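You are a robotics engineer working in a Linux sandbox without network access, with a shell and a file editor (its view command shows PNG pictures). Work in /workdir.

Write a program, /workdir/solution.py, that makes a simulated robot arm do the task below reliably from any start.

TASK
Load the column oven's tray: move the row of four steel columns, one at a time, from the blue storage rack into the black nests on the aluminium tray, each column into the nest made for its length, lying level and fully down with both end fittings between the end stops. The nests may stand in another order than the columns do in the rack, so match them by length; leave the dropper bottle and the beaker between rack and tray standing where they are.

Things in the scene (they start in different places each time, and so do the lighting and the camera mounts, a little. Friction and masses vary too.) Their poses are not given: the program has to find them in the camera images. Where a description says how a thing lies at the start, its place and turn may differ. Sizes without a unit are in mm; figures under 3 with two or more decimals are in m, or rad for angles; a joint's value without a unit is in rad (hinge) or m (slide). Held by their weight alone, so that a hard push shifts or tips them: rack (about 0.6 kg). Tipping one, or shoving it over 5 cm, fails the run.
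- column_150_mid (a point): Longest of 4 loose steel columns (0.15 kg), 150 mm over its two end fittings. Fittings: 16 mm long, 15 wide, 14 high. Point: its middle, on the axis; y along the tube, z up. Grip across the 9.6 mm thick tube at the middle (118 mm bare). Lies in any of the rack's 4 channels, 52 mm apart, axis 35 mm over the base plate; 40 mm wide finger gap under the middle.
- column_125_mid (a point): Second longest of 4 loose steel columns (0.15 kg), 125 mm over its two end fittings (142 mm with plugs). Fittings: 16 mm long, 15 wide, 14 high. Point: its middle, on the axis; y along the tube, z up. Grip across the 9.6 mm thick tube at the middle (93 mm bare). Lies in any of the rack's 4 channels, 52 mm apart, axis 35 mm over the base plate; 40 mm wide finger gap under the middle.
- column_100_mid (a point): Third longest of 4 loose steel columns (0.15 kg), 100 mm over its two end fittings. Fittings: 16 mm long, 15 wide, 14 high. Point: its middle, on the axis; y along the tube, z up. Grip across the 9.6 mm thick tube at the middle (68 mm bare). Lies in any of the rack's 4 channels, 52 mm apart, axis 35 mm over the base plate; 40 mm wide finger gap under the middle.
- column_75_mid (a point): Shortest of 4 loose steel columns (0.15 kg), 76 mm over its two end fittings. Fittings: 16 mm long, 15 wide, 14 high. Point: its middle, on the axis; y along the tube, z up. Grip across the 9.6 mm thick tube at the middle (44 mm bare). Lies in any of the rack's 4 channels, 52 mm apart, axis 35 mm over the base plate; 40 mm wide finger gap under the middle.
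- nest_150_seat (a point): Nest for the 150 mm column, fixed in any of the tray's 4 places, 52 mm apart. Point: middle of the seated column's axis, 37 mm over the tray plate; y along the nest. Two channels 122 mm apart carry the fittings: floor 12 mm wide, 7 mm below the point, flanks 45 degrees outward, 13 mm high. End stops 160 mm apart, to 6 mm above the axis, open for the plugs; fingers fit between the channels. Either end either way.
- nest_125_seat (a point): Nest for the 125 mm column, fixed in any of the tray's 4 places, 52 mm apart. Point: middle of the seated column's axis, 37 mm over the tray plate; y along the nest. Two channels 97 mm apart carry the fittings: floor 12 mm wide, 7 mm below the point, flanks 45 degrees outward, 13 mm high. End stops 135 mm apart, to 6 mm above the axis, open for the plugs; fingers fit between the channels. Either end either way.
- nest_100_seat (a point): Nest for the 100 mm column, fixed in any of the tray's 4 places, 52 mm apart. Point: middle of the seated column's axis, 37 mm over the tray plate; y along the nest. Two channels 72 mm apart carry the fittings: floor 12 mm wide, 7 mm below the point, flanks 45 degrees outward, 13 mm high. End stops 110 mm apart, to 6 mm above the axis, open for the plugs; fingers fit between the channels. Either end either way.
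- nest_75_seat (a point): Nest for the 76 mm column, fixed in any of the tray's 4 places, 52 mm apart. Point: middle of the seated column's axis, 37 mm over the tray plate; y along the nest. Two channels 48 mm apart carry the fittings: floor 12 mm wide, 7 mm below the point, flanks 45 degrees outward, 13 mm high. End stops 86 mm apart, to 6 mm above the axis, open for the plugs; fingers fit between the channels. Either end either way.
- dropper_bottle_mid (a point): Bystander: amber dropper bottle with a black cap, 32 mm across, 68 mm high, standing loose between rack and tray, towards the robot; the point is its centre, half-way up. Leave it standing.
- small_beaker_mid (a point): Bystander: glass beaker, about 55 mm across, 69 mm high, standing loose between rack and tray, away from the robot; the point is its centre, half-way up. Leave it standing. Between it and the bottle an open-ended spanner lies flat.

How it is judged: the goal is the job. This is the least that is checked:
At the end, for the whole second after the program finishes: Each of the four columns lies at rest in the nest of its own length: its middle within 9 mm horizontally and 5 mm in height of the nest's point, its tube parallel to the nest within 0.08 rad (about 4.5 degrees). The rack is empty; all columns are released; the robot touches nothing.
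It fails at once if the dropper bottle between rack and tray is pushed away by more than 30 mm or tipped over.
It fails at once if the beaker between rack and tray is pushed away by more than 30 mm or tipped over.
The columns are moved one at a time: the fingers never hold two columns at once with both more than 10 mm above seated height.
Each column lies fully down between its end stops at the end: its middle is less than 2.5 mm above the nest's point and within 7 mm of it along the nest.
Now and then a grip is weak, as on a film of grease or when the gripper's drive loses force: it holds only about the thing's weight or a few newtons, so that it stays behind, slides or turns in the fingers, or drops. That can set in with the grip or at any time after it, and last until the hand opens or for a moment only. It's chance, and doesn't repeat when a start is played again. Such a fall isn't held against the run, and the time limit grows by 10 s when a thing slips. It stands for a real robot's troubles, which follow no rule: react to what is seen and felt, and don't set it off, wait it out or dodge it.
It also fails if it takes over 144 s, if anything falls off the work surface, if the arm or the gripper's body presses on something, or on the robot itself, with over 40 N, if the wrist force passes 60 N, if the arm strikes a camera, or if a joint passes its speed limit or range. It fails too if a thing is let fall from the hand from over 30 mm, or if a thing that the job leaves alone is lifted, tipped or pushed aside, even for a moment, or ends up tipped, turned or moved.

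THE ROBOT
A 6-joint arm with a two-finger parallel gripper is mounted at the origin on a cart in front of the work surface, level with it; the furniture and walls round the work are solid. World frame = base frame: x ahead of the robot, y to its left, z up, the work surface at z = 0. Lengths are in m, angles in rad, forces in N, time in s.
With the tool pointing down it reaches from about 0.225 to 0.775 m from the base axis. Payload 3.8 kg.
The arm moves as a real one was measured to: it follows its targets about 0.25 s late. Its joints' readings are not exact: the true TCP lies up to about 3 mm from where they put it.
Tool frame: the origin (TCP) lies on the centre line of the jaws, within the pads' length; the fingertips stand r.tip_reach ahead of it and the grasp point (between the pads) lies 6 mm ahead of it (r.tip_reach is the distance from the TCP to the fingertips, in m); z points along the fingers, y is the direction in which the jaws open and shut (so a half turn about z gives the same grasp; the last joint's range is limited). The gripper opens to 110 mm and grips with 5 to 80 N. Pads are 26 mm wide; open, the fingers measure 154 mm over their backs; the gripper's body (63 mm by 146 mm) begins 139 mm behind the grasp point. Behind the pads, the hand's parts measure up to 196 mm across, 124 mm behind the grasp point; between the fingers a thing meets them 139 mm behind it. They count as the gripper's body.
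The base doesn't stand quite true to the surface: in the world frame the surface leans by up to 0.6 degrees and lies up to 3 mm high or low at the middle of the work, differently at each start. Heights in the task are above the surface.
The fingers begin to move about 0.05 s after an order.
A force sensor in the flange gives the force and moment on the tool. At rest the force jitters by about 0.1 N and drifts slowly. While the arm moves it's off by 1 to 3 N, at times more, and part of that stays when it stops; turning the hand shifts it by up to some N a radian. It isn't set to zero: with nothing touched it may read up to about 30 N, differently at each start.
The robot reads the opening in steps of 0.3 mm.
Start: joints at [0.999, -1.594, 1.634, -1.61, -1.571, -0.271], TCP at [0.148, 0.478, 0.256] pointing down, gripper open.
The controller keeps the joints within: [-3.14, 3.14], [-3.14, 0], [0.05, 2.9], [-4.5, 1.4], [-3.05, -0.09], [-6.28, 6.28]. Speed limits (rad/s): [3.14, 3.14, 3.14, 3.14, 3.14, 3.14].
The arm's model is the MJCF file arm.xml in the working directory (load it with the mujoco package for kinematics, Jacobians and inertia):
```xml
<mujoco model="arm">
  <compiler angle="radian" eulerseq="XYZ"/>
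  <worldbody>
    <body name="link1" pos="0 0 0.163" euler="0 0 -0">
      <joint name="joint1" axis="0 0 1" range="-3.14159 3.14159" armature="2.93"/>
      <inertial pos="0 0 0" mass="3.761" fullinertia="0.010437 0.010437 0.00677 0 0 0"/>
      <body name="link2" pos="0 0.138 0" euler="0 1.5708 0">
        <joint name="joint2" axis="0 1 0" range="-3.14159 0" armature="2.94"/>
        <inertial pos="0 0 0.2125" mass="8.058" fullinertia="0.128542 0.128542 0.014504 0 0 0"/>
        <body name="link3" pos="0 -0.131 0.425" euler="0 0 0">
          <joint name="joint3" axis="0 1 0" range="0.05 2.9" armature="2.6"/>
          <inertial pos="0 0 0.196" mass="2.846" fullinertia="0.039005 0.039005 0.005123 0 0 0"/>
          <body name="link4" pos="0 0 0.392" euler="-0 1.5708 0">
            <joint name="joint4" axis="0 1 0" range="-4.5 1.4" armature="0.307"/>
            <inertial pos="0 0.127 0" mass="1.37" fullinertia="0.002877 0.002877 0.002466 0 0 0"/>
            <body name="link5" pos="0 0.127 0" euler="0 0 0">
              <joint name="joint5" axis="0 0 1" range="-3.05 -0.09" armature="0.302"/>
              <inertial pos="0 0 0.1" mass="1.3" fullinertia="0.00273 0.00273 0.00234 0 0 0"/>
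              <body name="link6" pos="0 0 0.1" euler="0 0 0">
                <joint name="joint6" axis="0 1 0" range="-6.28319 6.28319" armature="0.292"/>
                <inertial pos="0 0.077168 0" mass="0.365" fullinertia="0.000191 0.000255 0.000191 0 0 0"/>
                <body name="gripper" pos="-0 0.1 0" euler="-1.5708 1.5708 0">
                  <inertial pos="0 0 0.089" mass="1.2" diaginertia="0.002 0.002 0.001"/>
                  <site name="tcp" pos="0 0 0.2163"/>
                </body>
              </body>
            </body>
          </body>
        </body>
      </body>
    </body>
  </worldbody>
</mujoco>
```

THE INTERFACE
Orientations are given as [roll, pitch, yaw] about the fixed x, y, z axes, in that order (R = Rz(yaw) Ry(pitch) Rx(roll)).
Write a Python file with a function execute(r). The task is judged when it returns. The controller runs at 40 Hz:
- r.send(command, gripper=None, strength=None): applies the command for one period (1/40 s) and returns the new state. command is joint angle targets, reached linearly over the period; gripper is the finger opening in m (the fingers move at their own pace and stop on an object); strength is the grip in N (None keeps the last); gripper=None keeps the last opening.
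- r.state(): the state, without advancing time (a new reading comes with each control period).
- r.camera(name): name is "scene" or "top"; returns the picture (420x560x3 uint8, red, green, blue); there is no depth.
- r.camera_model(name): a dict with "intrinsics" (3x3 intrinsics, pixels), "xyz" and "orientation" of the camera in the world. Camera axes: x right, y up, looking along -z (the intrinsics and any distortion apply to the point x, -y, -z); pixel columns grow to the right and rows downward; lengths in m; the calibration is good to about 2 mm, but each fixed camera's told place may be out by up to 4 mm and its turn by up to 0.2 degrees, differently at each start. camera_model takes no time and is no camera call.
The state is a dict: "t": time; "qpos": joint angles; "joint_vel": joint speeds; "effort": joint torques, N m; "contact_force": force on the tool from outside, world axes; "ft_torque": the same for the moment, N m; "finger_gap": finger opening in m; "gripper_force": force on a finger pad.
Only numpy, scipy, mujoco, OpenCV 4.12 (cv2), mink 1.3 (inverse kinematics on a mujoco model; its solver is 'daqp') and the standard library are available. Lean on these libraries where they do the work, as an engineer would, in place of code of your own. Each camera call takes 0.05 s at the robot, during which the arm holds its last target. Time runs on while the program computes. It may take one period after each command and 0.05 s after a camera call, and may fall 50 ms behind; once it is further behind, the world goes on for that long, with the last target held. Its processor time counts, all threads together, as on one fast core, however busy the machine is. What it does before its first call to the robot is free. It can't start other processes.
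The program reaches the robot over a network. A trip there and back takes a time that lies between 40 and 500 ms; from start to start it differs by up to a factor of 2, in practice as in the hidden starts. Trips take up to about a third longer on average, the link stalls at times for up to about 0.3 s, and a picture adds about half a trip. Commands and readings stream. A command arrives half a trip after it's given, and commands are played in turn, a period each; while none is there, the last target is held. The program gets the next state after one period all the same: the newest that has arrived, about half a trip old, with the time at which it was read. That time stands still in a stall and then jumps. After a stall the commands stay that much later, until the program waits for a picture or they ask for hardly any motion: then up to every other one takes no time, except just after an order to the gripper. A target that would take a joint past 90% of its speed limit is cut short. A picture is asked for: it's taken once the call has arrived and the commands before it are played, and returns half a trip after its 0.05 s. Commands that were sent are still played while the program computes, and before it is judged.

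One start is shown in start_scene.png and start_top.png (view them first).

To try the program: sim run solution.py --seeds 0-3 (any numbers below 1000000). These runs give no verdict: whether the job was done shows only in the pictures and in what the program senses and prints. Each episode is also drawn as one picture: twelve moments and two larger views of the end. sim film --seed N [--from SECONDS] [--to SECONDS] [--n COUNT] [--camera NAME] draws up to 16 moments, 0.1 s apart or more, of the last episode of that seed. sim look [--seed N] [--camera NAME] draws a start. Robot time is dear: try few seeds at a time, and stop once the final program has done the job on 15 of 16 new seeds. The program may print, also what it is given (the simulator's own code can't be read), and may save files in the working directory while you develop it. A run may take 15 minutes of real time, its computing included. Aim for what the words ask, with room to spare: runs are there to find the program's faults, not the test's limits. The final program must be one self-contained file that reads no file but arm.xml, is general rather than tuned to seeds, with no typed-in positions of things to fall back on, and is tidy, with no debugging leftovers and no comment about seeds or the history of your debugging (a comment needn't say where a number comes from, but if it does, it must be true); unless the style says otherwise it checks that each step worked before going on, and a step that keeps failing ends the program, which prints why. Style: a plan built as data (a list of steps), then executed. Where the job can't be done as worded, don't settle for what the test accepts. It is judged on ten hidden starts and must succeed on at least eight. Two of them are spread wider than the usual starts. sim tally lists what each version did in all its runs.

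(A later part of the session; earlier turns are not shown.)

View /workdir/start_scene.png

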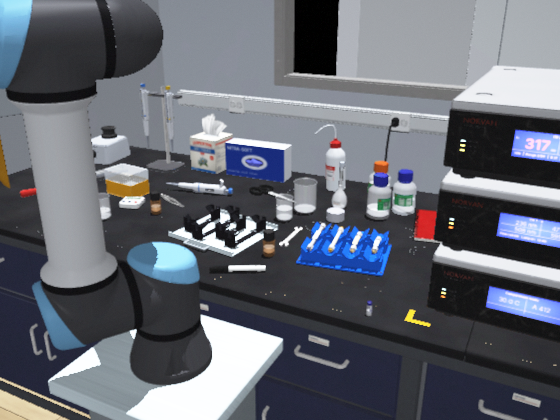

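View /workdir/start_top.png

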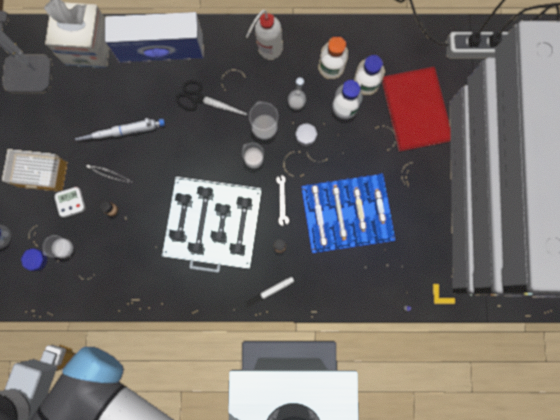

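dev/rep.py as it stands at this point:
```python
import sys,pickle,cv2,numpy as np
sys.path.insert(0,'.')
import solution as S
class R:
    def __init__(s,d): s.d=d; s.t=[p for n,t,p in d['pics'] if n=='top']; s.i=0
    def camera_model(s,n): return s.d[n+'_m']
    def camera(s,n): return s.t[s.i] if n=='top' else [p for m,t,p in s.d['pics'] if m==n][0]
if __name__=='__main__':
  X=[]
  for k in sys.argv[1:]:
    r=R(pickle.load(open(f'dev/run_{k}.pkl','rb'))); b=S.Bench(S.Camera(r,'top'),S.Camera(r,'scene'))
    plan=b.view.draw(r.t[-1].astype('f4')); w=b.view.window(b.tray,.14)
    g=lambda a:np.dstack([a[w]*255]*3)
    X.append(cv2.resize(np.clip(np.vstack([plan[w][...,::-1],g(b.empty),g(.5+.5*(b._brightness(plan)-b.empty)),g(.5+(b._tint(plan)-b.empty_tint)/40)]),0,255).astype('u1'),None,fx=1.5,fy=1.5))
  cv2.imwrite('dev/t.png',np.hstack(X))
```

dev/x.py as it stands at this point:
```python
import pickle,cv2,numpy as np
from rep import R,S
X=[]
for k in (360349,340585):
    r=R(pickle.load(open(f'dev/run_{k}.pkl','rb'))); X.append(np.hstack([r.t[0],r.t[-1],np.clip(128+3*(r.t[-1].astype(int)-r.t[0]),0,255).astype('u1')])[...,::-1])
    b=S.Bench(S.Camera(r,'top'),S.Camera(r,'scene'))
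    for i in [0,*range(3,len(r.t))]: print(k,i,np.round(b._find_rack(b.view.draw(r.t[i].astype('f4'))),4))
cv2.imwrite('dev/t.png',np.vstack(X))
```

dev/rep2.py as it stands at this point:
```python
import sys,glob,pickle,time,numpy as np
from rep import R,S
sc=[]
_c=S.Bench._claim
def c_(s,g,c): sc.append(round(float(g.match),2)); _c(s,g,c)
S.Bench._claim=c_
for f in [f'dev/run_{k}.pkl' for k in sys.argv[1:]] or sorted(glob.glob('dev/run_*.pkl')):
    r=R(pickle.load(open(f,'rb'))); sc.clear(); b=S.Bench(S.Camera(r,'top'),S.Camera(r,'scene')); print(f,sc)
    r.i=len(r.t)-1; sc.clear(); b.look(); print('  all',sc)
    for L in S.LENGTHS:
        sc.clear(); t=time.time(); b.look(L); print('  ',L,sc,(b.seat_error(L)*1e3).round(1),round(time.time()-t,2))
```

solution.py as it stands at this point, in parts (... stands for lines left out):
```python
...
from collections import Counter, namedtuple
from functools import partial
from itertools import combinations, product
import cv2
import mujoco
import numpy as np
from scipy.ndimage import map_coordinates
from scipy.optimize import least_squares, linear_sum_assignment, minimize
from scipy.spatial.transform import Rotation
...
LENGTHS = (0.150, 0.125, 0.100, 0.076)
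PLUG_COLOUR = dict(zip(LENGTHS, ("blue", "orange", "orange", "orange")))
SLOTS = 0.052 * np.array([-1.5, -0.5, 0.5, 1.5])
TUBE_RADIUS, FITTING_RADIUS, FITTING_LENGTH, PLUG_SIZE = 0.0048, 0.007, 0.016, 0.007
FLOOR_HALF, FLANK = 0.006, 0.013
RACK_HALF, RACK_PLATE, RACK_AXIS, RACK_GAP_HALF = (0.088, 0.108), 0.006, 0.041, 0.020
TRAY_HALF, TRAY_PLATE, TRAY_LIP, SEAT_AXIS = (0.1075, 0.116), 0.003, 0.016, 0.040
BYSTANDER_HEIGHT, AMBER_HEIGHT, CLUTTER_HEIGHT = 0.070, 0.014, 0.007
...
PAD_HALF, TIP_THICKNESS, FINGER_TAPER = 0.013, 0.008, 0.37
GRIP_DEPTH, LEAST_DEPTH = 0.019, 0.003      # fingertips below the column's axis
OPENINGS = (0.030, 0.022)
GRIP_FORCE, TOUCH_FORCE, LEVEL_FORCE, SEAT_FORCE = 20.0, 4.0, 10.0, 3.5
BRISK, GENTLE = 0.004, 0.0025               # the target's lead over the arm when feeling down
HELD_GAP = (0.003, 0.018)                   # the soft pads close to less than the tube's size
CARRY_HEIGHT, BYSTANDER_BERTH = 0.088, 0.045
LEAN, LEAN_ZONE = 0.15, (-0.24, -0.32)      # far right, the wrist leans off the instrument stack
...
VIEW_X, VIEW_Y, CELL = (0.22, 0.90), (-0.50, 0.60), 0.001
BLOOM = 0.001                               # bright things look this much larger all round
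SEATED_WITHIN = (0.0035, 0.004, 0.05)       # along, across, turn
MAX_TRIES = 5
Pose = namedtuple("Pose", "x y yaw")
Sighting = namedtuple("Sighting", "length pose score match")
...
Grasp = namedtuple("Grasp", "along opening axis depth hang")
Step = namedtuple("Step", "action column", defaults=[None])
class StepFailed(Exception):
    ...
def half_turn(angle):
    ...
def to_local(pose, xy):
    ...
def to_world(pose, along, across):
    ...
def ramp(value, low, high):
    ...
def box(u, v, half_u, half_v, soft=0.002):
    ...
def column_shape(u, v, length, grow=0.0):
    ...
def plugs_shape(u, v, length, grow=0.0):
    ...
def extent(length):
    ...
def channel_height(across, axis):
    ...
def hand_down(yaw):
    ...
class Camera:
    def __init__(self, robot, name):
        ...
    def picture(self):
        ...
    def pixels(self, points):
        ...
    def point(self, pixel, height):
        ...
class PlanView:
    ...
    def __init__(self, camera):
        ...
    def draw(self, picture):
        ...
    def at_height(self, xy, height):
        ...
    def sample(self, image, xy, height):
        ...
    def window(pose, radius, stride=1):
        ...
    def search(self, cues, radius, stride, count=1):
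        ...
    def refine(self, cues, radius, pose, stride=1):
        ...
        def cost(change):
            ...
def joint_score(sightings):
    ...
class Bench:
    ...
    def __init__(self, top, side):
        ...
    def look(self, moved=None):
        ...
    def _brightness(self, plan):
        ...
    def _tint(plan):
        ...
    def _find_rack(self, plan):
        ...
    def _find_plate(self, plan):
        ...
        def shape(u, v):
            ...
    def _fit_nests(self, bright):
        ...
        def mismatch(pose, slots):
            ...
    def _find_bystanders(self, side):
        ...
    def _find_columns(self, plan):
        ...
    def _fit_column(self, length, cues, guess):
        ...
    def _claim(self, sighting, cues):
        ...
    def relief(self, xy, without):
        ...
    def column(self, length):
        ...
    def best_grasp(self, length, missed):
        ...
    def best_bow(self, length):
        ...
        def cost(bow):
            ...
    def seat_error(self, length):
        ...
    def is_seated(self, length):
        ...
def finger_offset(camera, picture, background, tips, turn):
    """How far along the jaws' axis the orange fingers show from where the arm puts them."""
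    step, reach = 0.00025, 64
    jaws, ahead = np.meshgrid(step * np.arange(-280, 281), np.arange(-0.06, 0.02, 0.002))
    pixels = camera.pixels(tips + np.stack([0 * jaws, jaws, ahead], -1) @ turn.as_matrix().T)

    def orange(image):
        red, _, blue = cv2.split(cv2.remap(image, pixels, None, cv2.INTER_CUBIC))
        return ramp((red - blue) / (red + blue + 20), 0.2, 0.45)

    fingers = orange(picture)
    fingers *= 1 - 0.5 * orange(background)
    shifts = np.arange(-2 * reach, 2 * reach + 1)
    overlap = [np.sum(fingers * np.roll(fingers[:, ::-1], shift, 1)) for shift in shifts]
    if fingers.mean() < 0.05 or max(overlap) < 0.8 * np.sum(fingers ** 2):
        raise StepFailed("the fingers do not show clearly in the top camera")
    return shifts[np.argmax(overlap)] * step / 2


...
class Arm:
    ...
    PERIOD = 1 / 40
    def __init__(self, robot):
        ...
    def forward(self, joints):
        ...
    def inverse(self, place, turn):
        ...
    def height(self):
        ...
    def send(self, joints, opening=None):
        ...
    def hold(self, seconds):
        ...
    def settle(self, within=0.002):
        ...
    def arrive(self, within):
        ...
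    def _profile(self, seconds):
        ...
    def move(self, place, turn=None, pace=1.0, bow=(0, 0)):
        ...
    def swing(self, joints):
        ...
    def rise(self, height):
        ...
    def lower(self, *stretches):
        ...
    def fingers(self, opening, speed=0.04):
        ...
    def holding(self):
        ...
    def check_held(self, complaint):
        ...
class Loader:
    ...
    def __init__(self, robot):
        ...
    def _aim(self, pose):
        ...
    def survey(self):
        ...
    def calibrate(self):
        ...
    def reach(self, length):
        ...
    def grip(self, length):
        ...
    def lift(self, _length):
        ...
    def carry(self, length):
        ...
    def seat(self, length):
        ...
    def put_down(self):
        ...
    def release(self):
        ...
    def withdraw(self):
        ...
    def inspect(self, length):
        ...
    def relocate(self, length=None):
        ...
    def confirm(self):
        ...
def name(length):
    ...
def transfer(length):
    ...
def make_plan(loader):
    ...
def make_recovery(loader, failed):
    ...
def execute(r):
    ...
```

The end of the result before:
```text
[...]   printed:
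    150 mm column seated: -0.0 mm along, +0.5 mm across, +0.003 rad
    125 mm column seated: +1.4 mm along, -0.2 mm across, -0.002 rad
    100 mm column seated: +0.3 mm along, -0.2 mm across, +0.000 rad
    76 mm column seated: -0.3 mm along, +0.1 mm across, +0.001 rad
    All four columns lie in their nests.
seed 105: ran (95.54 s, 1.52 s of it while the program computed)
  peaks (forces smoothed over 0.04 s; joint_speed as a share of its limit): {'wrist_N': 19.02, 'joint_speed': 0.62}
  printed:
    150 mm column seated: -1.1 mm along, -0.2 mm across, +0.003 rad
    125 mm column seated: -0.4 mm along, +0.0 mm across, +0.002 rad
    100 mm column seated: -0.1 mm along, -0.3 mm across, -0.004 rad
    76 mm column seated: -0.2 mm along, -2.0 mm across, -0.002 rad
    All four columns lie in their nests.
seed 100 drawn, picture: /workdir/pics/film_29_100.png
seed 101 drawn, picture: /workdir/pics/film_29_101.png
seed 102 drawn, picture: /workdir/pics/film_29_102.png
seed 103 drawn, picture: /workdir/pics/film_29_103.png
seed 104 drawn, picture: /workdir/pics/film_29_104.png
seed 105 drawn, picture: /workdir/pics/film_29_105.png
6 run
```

```bash
cd /workdir; cat > dev/x.py <<'E'
import pickle,glob,cv2,numpy as np,types
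from rep import R
src=open('solution.py').read().replace("    if fingers.mean() <","    print('  mean %.2f sym %.2f'%(fingers.mean(),max(overlap)/np.sum(fingers**2)),end='')\n    if fingers.mean() <")
S=types.ModuleType('S'); exec(src,S.__dict__)
rng=np.random.default_rng(0); bad=0;n=0
for f in sorted(glob.glob('dev/run_*.pkl')):
    d=pickle.load(open(f,'rb')); r=R(d); r.tip_reach=.025; r.state=lambda:{'qpos':d['log'][0,7:13]}
    L=S.Loader(r); L.survey()
    def nxt(*a): r.i+=1
    L.arm.send=L.arm.move=lambda*a:0; L.arm.arrive=nxt; L.calibrate(); print()
    b=L.bench; im=r.t[0]; r.i=0
    for k in range(6):
        a=rng.uniform(-25,25); M=cv2.getRotationMatrix2D((280,215),a,1); M[:,2]+=rng.uniform(-12,12,2); g=rng.uniform(.55,1.25)*rng.uniform(.92,1.08,3)
        r.t[0]=np.clip(cv2.warpAffine(im,M,(560,420),flags=cv2.INTER_CUBIC,borderMode=cv2.BORDER_REFLECT)*g,0,255).astype('u1'); n+=1
        try:
            c=S.Bench(L.top,L.side); px=lambda p:L.top.pixels(np.array([p.x,p.y,.04]))
            e=max(np.linalg.norm(M@[*px(A[l]),1]-px(B[l])) for A,B in((b.shown,c.shown),(b.nests,c.nests)) for l in S.LENGTHS)
            if e>1: print('ERR',e,a,g); bad+=1
        except S.StepFailed as e: print('FAIL',e,a,g); bad+=1
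print(bad,n)
E
python3 dev/x.py
```

```text
  mean 0.40 sym 0.98  mean 0.35 sym 0.94
  mean 0.34 sym 0.99  mean 0.39 sym 0.99
ERR 1.1616417349110573 16.63220738266989 [1.08135924 1.13302949 1.09843281]
ERR 1.5997002422426423 24.754825261766207 [1.07996466 1.08547726 1.12981272]
  mean 0.38 sym 0.99  mean 0.24 sym 0.98
ERR 1.3102661196146954 23.39630949623232 [1.32731561 1.16732909 1.33036686]
ERR 1.4716163292895552 19.49677778602603 [0.74708321 0.7609544  0.68599387]
ERR 1.6261211162695228 -21.66549956164493 [1.23845328 1.17893294 1.1755605 ]
  mean 0.33 sym 1.00  mean 0.31 sym 0.97
ERR 1.0678169771285655 19.40591603295899 [0.76219154 0.75833824 0.78908758]
  mean 0.29 sym 0.99  mean 0.40 sym 0.99
ERR 1.0512093550813453 -24.67955586678449 [0.93512819 0.91476476 0.98948941]
  mean 0.34 sym 0.92  mean 0.37 sym 0.98
ERR 1.170696385329082 -16.13866297626706 [0.98832626 1.04035577 1.12135348]
ERR 1.0094196335802321 18.442714717365966 [0.68295119 0.64513257 0.68690048]
  mean 0.34 sym 1.00  mean 0.30 sym 0.97
ERR 1.6578388364782952 24.701338560499217 [0.89693252 0.78992172 0.8740461 ]
ERR 1.1865010738090502 14.457731185257302 [1.05896915 1.08324515 1.09301729]
ERR 1.0040878059496503 13.38261349917368 [0.76777061 0.82082428 0.81454535]
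  mean 0.37 sym 0.99  mean 0.30 sym 0.98
ERR 1.4178927477582763 24.850514653624586 [0.85754145 0.81615863 0.83582683]
13 48
```

```bash
cd /workdir; sim run solution.py --seeds 106-115; sim tally | tail -3; python3 -c "
import cv2,glob,numpy as np
X=[cv2.resize(cv2.imread(sorted(glob.glob(f'pics/film_*_{s}.png'))[-1])[800:1030,100:500],None,fx=1.22,fy=1.22,interpolation=cv2.INTER_CUBIC) for s in range(100,116)]
cv2.imwrite('dev/t.png',np.vstack([np.hstack(X[i:i+4]) for i in range(0,16,4)]))"
```

View /workdir/dev/t.png

```text
seed 106: ran (109.27 s, 2.37 s of it while the program computed)
  peaks (forces smoothed over 0.04 s; joint_speed as a share of its limit): {'wrist_N': 18.39, 'joint_speed': 0.64}
  printed:
    150 mm column seated: -1.1 mm along, -0.7 mm across, -0.004 rad
    125 mm column seated: +0.5 mm along, -0.3 mm across, +0.005 rad
    carry 100 mm column failed at 63 s: it slipped out on the way (finger gap 0.6 mm)
    100 mm column seated: -1.0 mm along, +0.3 mm across, +0.009 rad
    76 mm column seated: -0.6 mm along, +0.6 mm across, -0.000 rad
    All four columns lie in their nests.
seed 107: ran (83.17 s, 1.48 s of it while the program computed)
  peaks (forces smoothed over 0.04 s; joint_speed as a share of its limit): {'wrist_N': 22.07, 'joint_speed': 0.64}
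  printed:
    150 mm column seated: +0.7 mm along, +0.4 mm across, -0.000 rad
    125 mm column seated: +0.1 mm along, -0.0 mm across, +0.002 rad
    100 mm column seated: +0.1 mm along, -0.8 mm across, +0.002 rad
    76 mm column seated: -0.3 mm along, -0.6 mm across, +0.000 rad
    All four columns lie in their nests.
seed 108: ran (90.26 s, 2.4 s of it while the program computed)
  peaks (forces smoothed over 0.04 s; joint_speed as a share of its limit): {'wrist_N': 22.61, 'joint_speed': 0.63}
  printed:
    150 mm column seated: +0.7 mm along, +0.7 mm across, -0.001 rad
    125 mm column seated: -0.3 mm along, +0.5 mm across, -0.002 rad
    100 mm column seated: +0.4 mm along, +0.2 mm across, -0.004 rad
    76 mm column seated: +0.1 mm along, +0.1 mm across, -0.001 rad
    All four columns lie in their nests.
seed 109: ran (86.72 s, 1.68 s of it while the program computed)
  peaks (forces smoothed over 0.04 s; joint_speed as a share of its limit): {'wrist_N': 18.95, 'joint_speed': 0.62}
  printed:
    150 mm column seated: -1.1 mm along, -0.0 mm across, +0.007 rad
    125 mm column seated: -0.8 mm along, -0.1 mm across, -0.001 rad
    100 mm column seated: +0.5 mm along, -0.0 mm across, -0.004 rad
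    76 mm column seated: -0.8 mm along, +0.2 mm across, +0.003 rad
    All four columns lie in their nests.
seed 110: ran (88.73 s, 1.91 s of it while the program computed)
  peaks (forces smoothed over 0.04 s; joint_speed as a share of its limit): {'wrist_N': 17.43, 'joint_speed': 0.56}
  printed:
    150 mm column seated: -0.8 mm along, +0.1 mm across, +0.005 rad
    125 mm column seated: +0.2 mm along, +0.8 mm across, +0.005 rad
    100 mm column seated: -0.2 mm along, +1.0 mm across, +0.010 rad
    76 mm column seated: -0.7 mm along, +1.0 mm across, +0.005 rad
    All four columns lie in their nests.
seed 111: ran (88.51 s, 1.65 s of it while the program computed)
  peaks (forces smoothed over 0.04 s; joint_speed as a share of its limit): {'wrist_N': 18.28, 'joint_speed': 0.56}
  printed:
    150 mm column seated: -0.6 mm along, -0.2 mm across, -0.001 rad
    125 mm column seated: -0.1 mm along, -0.7 mm across, -0.002 rad
    100 mm column seated: -0.1 mm along, -1.6 mm across, -0.000 rad
    76 mm column seated: +0.3 mm along, -0.6 mm across, +0.000 rad
    All four columns lie in their nests.
seed 112: ran (94.57 s, 2.32 s of it while the program computed)
  peaks (forces smoothed over 0.04 s; joint_speed as a share of its limit): {'wrist_N': 20.14, 'joint_speed': 0.59}
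  printed:
    150 mm column seated: +2.1 mm along, +1.1 mm across, -0.003 rad
    125 mm column seated: +0.9 mm along, +1.1 mm across, -0.006 rad
    100 mm column seated: +1.1 mm along, -0.0 mm across, -0.004 rad
    76 mm column seated: +0.5 mm along, +0.8 mm across, -0.002 rad
    All four columns lie in their nests.
seed 113: ran (88.78 s, 1.63 s of it while the program computed)
  peaks (forces smoothed over 0.04 s; joint_speed as a share of its limit): {'wrist_N': 15.73, 'joint_speed': 0.63}
  printed:
    150 mm column seated: +0.2 mm along, +0.5 mm across, -0.003 rad
    125 mm column seated: +0.5 mm along, -0.5 mm across, -0.002 rad
    100 mm column seated: -0.1 mm along, -0.6 mm across, +0.002 rad
    76 mm column seated: -0.4 mm along, -0.4 mm across, +0.006 rad
    All four columns lie in their nests.
seed 114: ran (84.7 s, 1.44 s of it while the program computed)
  peaks (forces smoothed over 0.04 s; joint_speed as a share of its limit): {'wrist_N': 13.26, 'joint_speed': 0.65}
  printed:
    150 mm column seated: -1.4 mm along, -0.3 mm across, +0.003 rad
    125 mm column seated: -0.7 mm along, -0.1 mm across, +0.001 rad
    100 mm column seated: +0.4 mm along, -0.1 mm across, +0.002 rad
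    76 mm column seated: +0.2 mm along, +0.2 mm across, +0.002 rad
    All four columns lie in their nests.
seed 115: ran (92.76 s, 1.33 s of it while the program computed)
  peaks (forces smoothed over 0.04 s; joint_speed as a share of its limit): {'wrist_N': 21.09, 'joint_speed': 0.56}
  printed:
    150 mm column seated: -0.6 mm along, +0.3 mm across, -0.003 rad
    125 mm column seated: -0.1 mm along, +0.4 mm across, +0.001 rad
    100 mm column seated: -0.5 mm along, +0.8 mm across, -0.002 rad
    76 mm column seated: +0.7 mm along, +0.2 mm across, +0.017 rad
    All four columns lie in their nests.
seed 106 drawn, picture: /workdir/pics/film_39_106.png
seed 107 drawn, picture: /workdir/pics/film_39_107.png
seed 108 drawn, picture: /workdir/pics/film_39_108.png
seed 109 drawn, picture: /workdir/pics/film_39_109.png
seed 110 drawn, picture: /workdir/pics/film_39_110.png
seed 111 drawn, picture: /workdir/pics/film_39_111.png
seed 112 drawn, picture: /workdir/pics/film_39_112.png
seed 113 drawn, picture: /workdir/pics/film_39_113.png
seed 114 drawn, picture: /workdir/pics/film_39_114.png
seed 115 drawn, picture: /workdir/pics/film_39_115.png
10 run
version 8, stress.py: 2 runs, on seeds 4,24; peak wrist force 17 N, highest fall 14 mm, largest shift of a thing to be left alone 1 mm
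version 9, stress.py: 2 runs, on seeds 4,24; peak wrist force 38 N, highest fall 5 mm, largest shift of a thing to be left alone 21 mm
version 10, solution.py as it stands: 16 runs, on seeds 100-115; peak wrist force 23 N, highest fall 21 mm, largest shift of a thing to be left alone 0 mm
```

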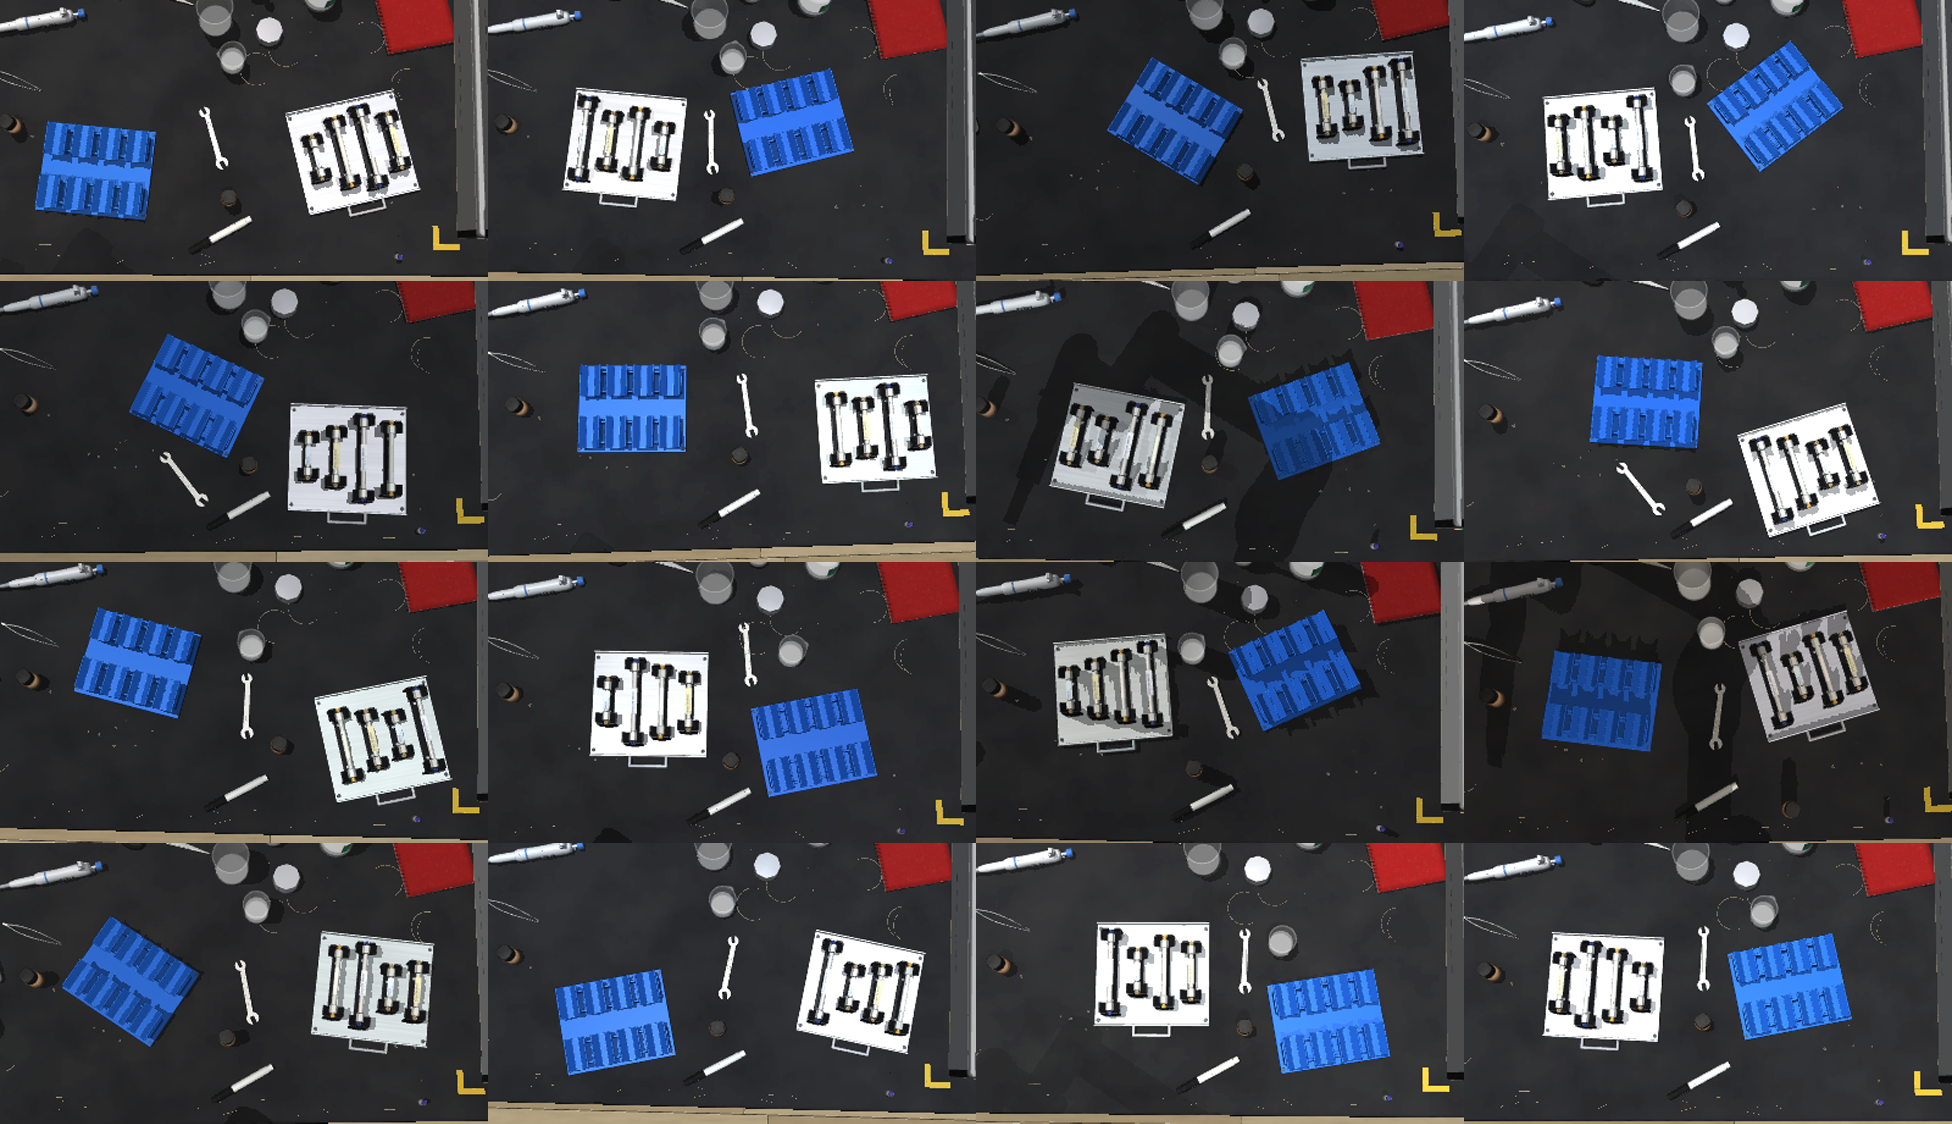

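```bash
cd /workdir; mv cap.py exp1.py logged.py stress.py dev/; rm -rf __pycache__; p=$(sim film --seed 106 --from 61 --to 84 --n 16 | grep -o '/workdir.*png'); cp $p dev/t.png; tail -16 solution.py; grep -niE 'seed|debug|pickle|open\(' solution.py; sim tally | tail -1
```

View /workdir/dev/t.png

```text
        arguments = [step.column] if step.column else []
        try:
            getattr(loader, step.action)(*arguments)
        except StepFailed as why:
            label = " ".join([step.action, *map(name, arguments)])
            print(f"{label} failed at {loader.arm.state['t']:.0f} s: {why}")
            failures[step] += 1
            if failures[step] >= MAX_TRIES:
                print(f"Stopping: '{label}' failed {MAX_TRIES} times.")
                loader.arm.rise(CARRY_HEIGHT)
                return
            plan = make_recovery(loader, step)
        else:
            if step.action == "confirm":
                print("All four columns lie in their nests.")
                return
version 10, solution.py as it stands: 16 runs, on seeds 100-115; peak wrist force 23 N, highest fall 21 mm, largest shift of a thing to be left alone 0 mm
```

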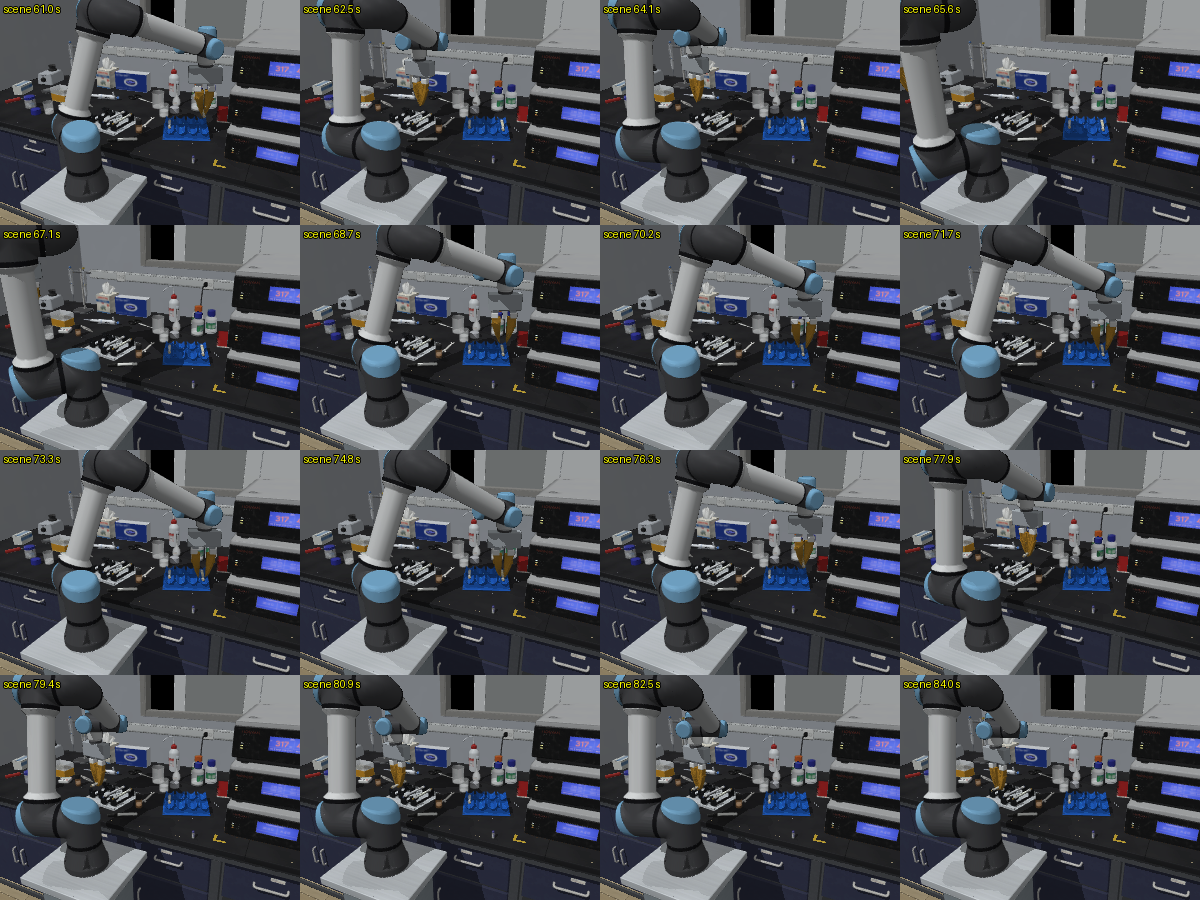

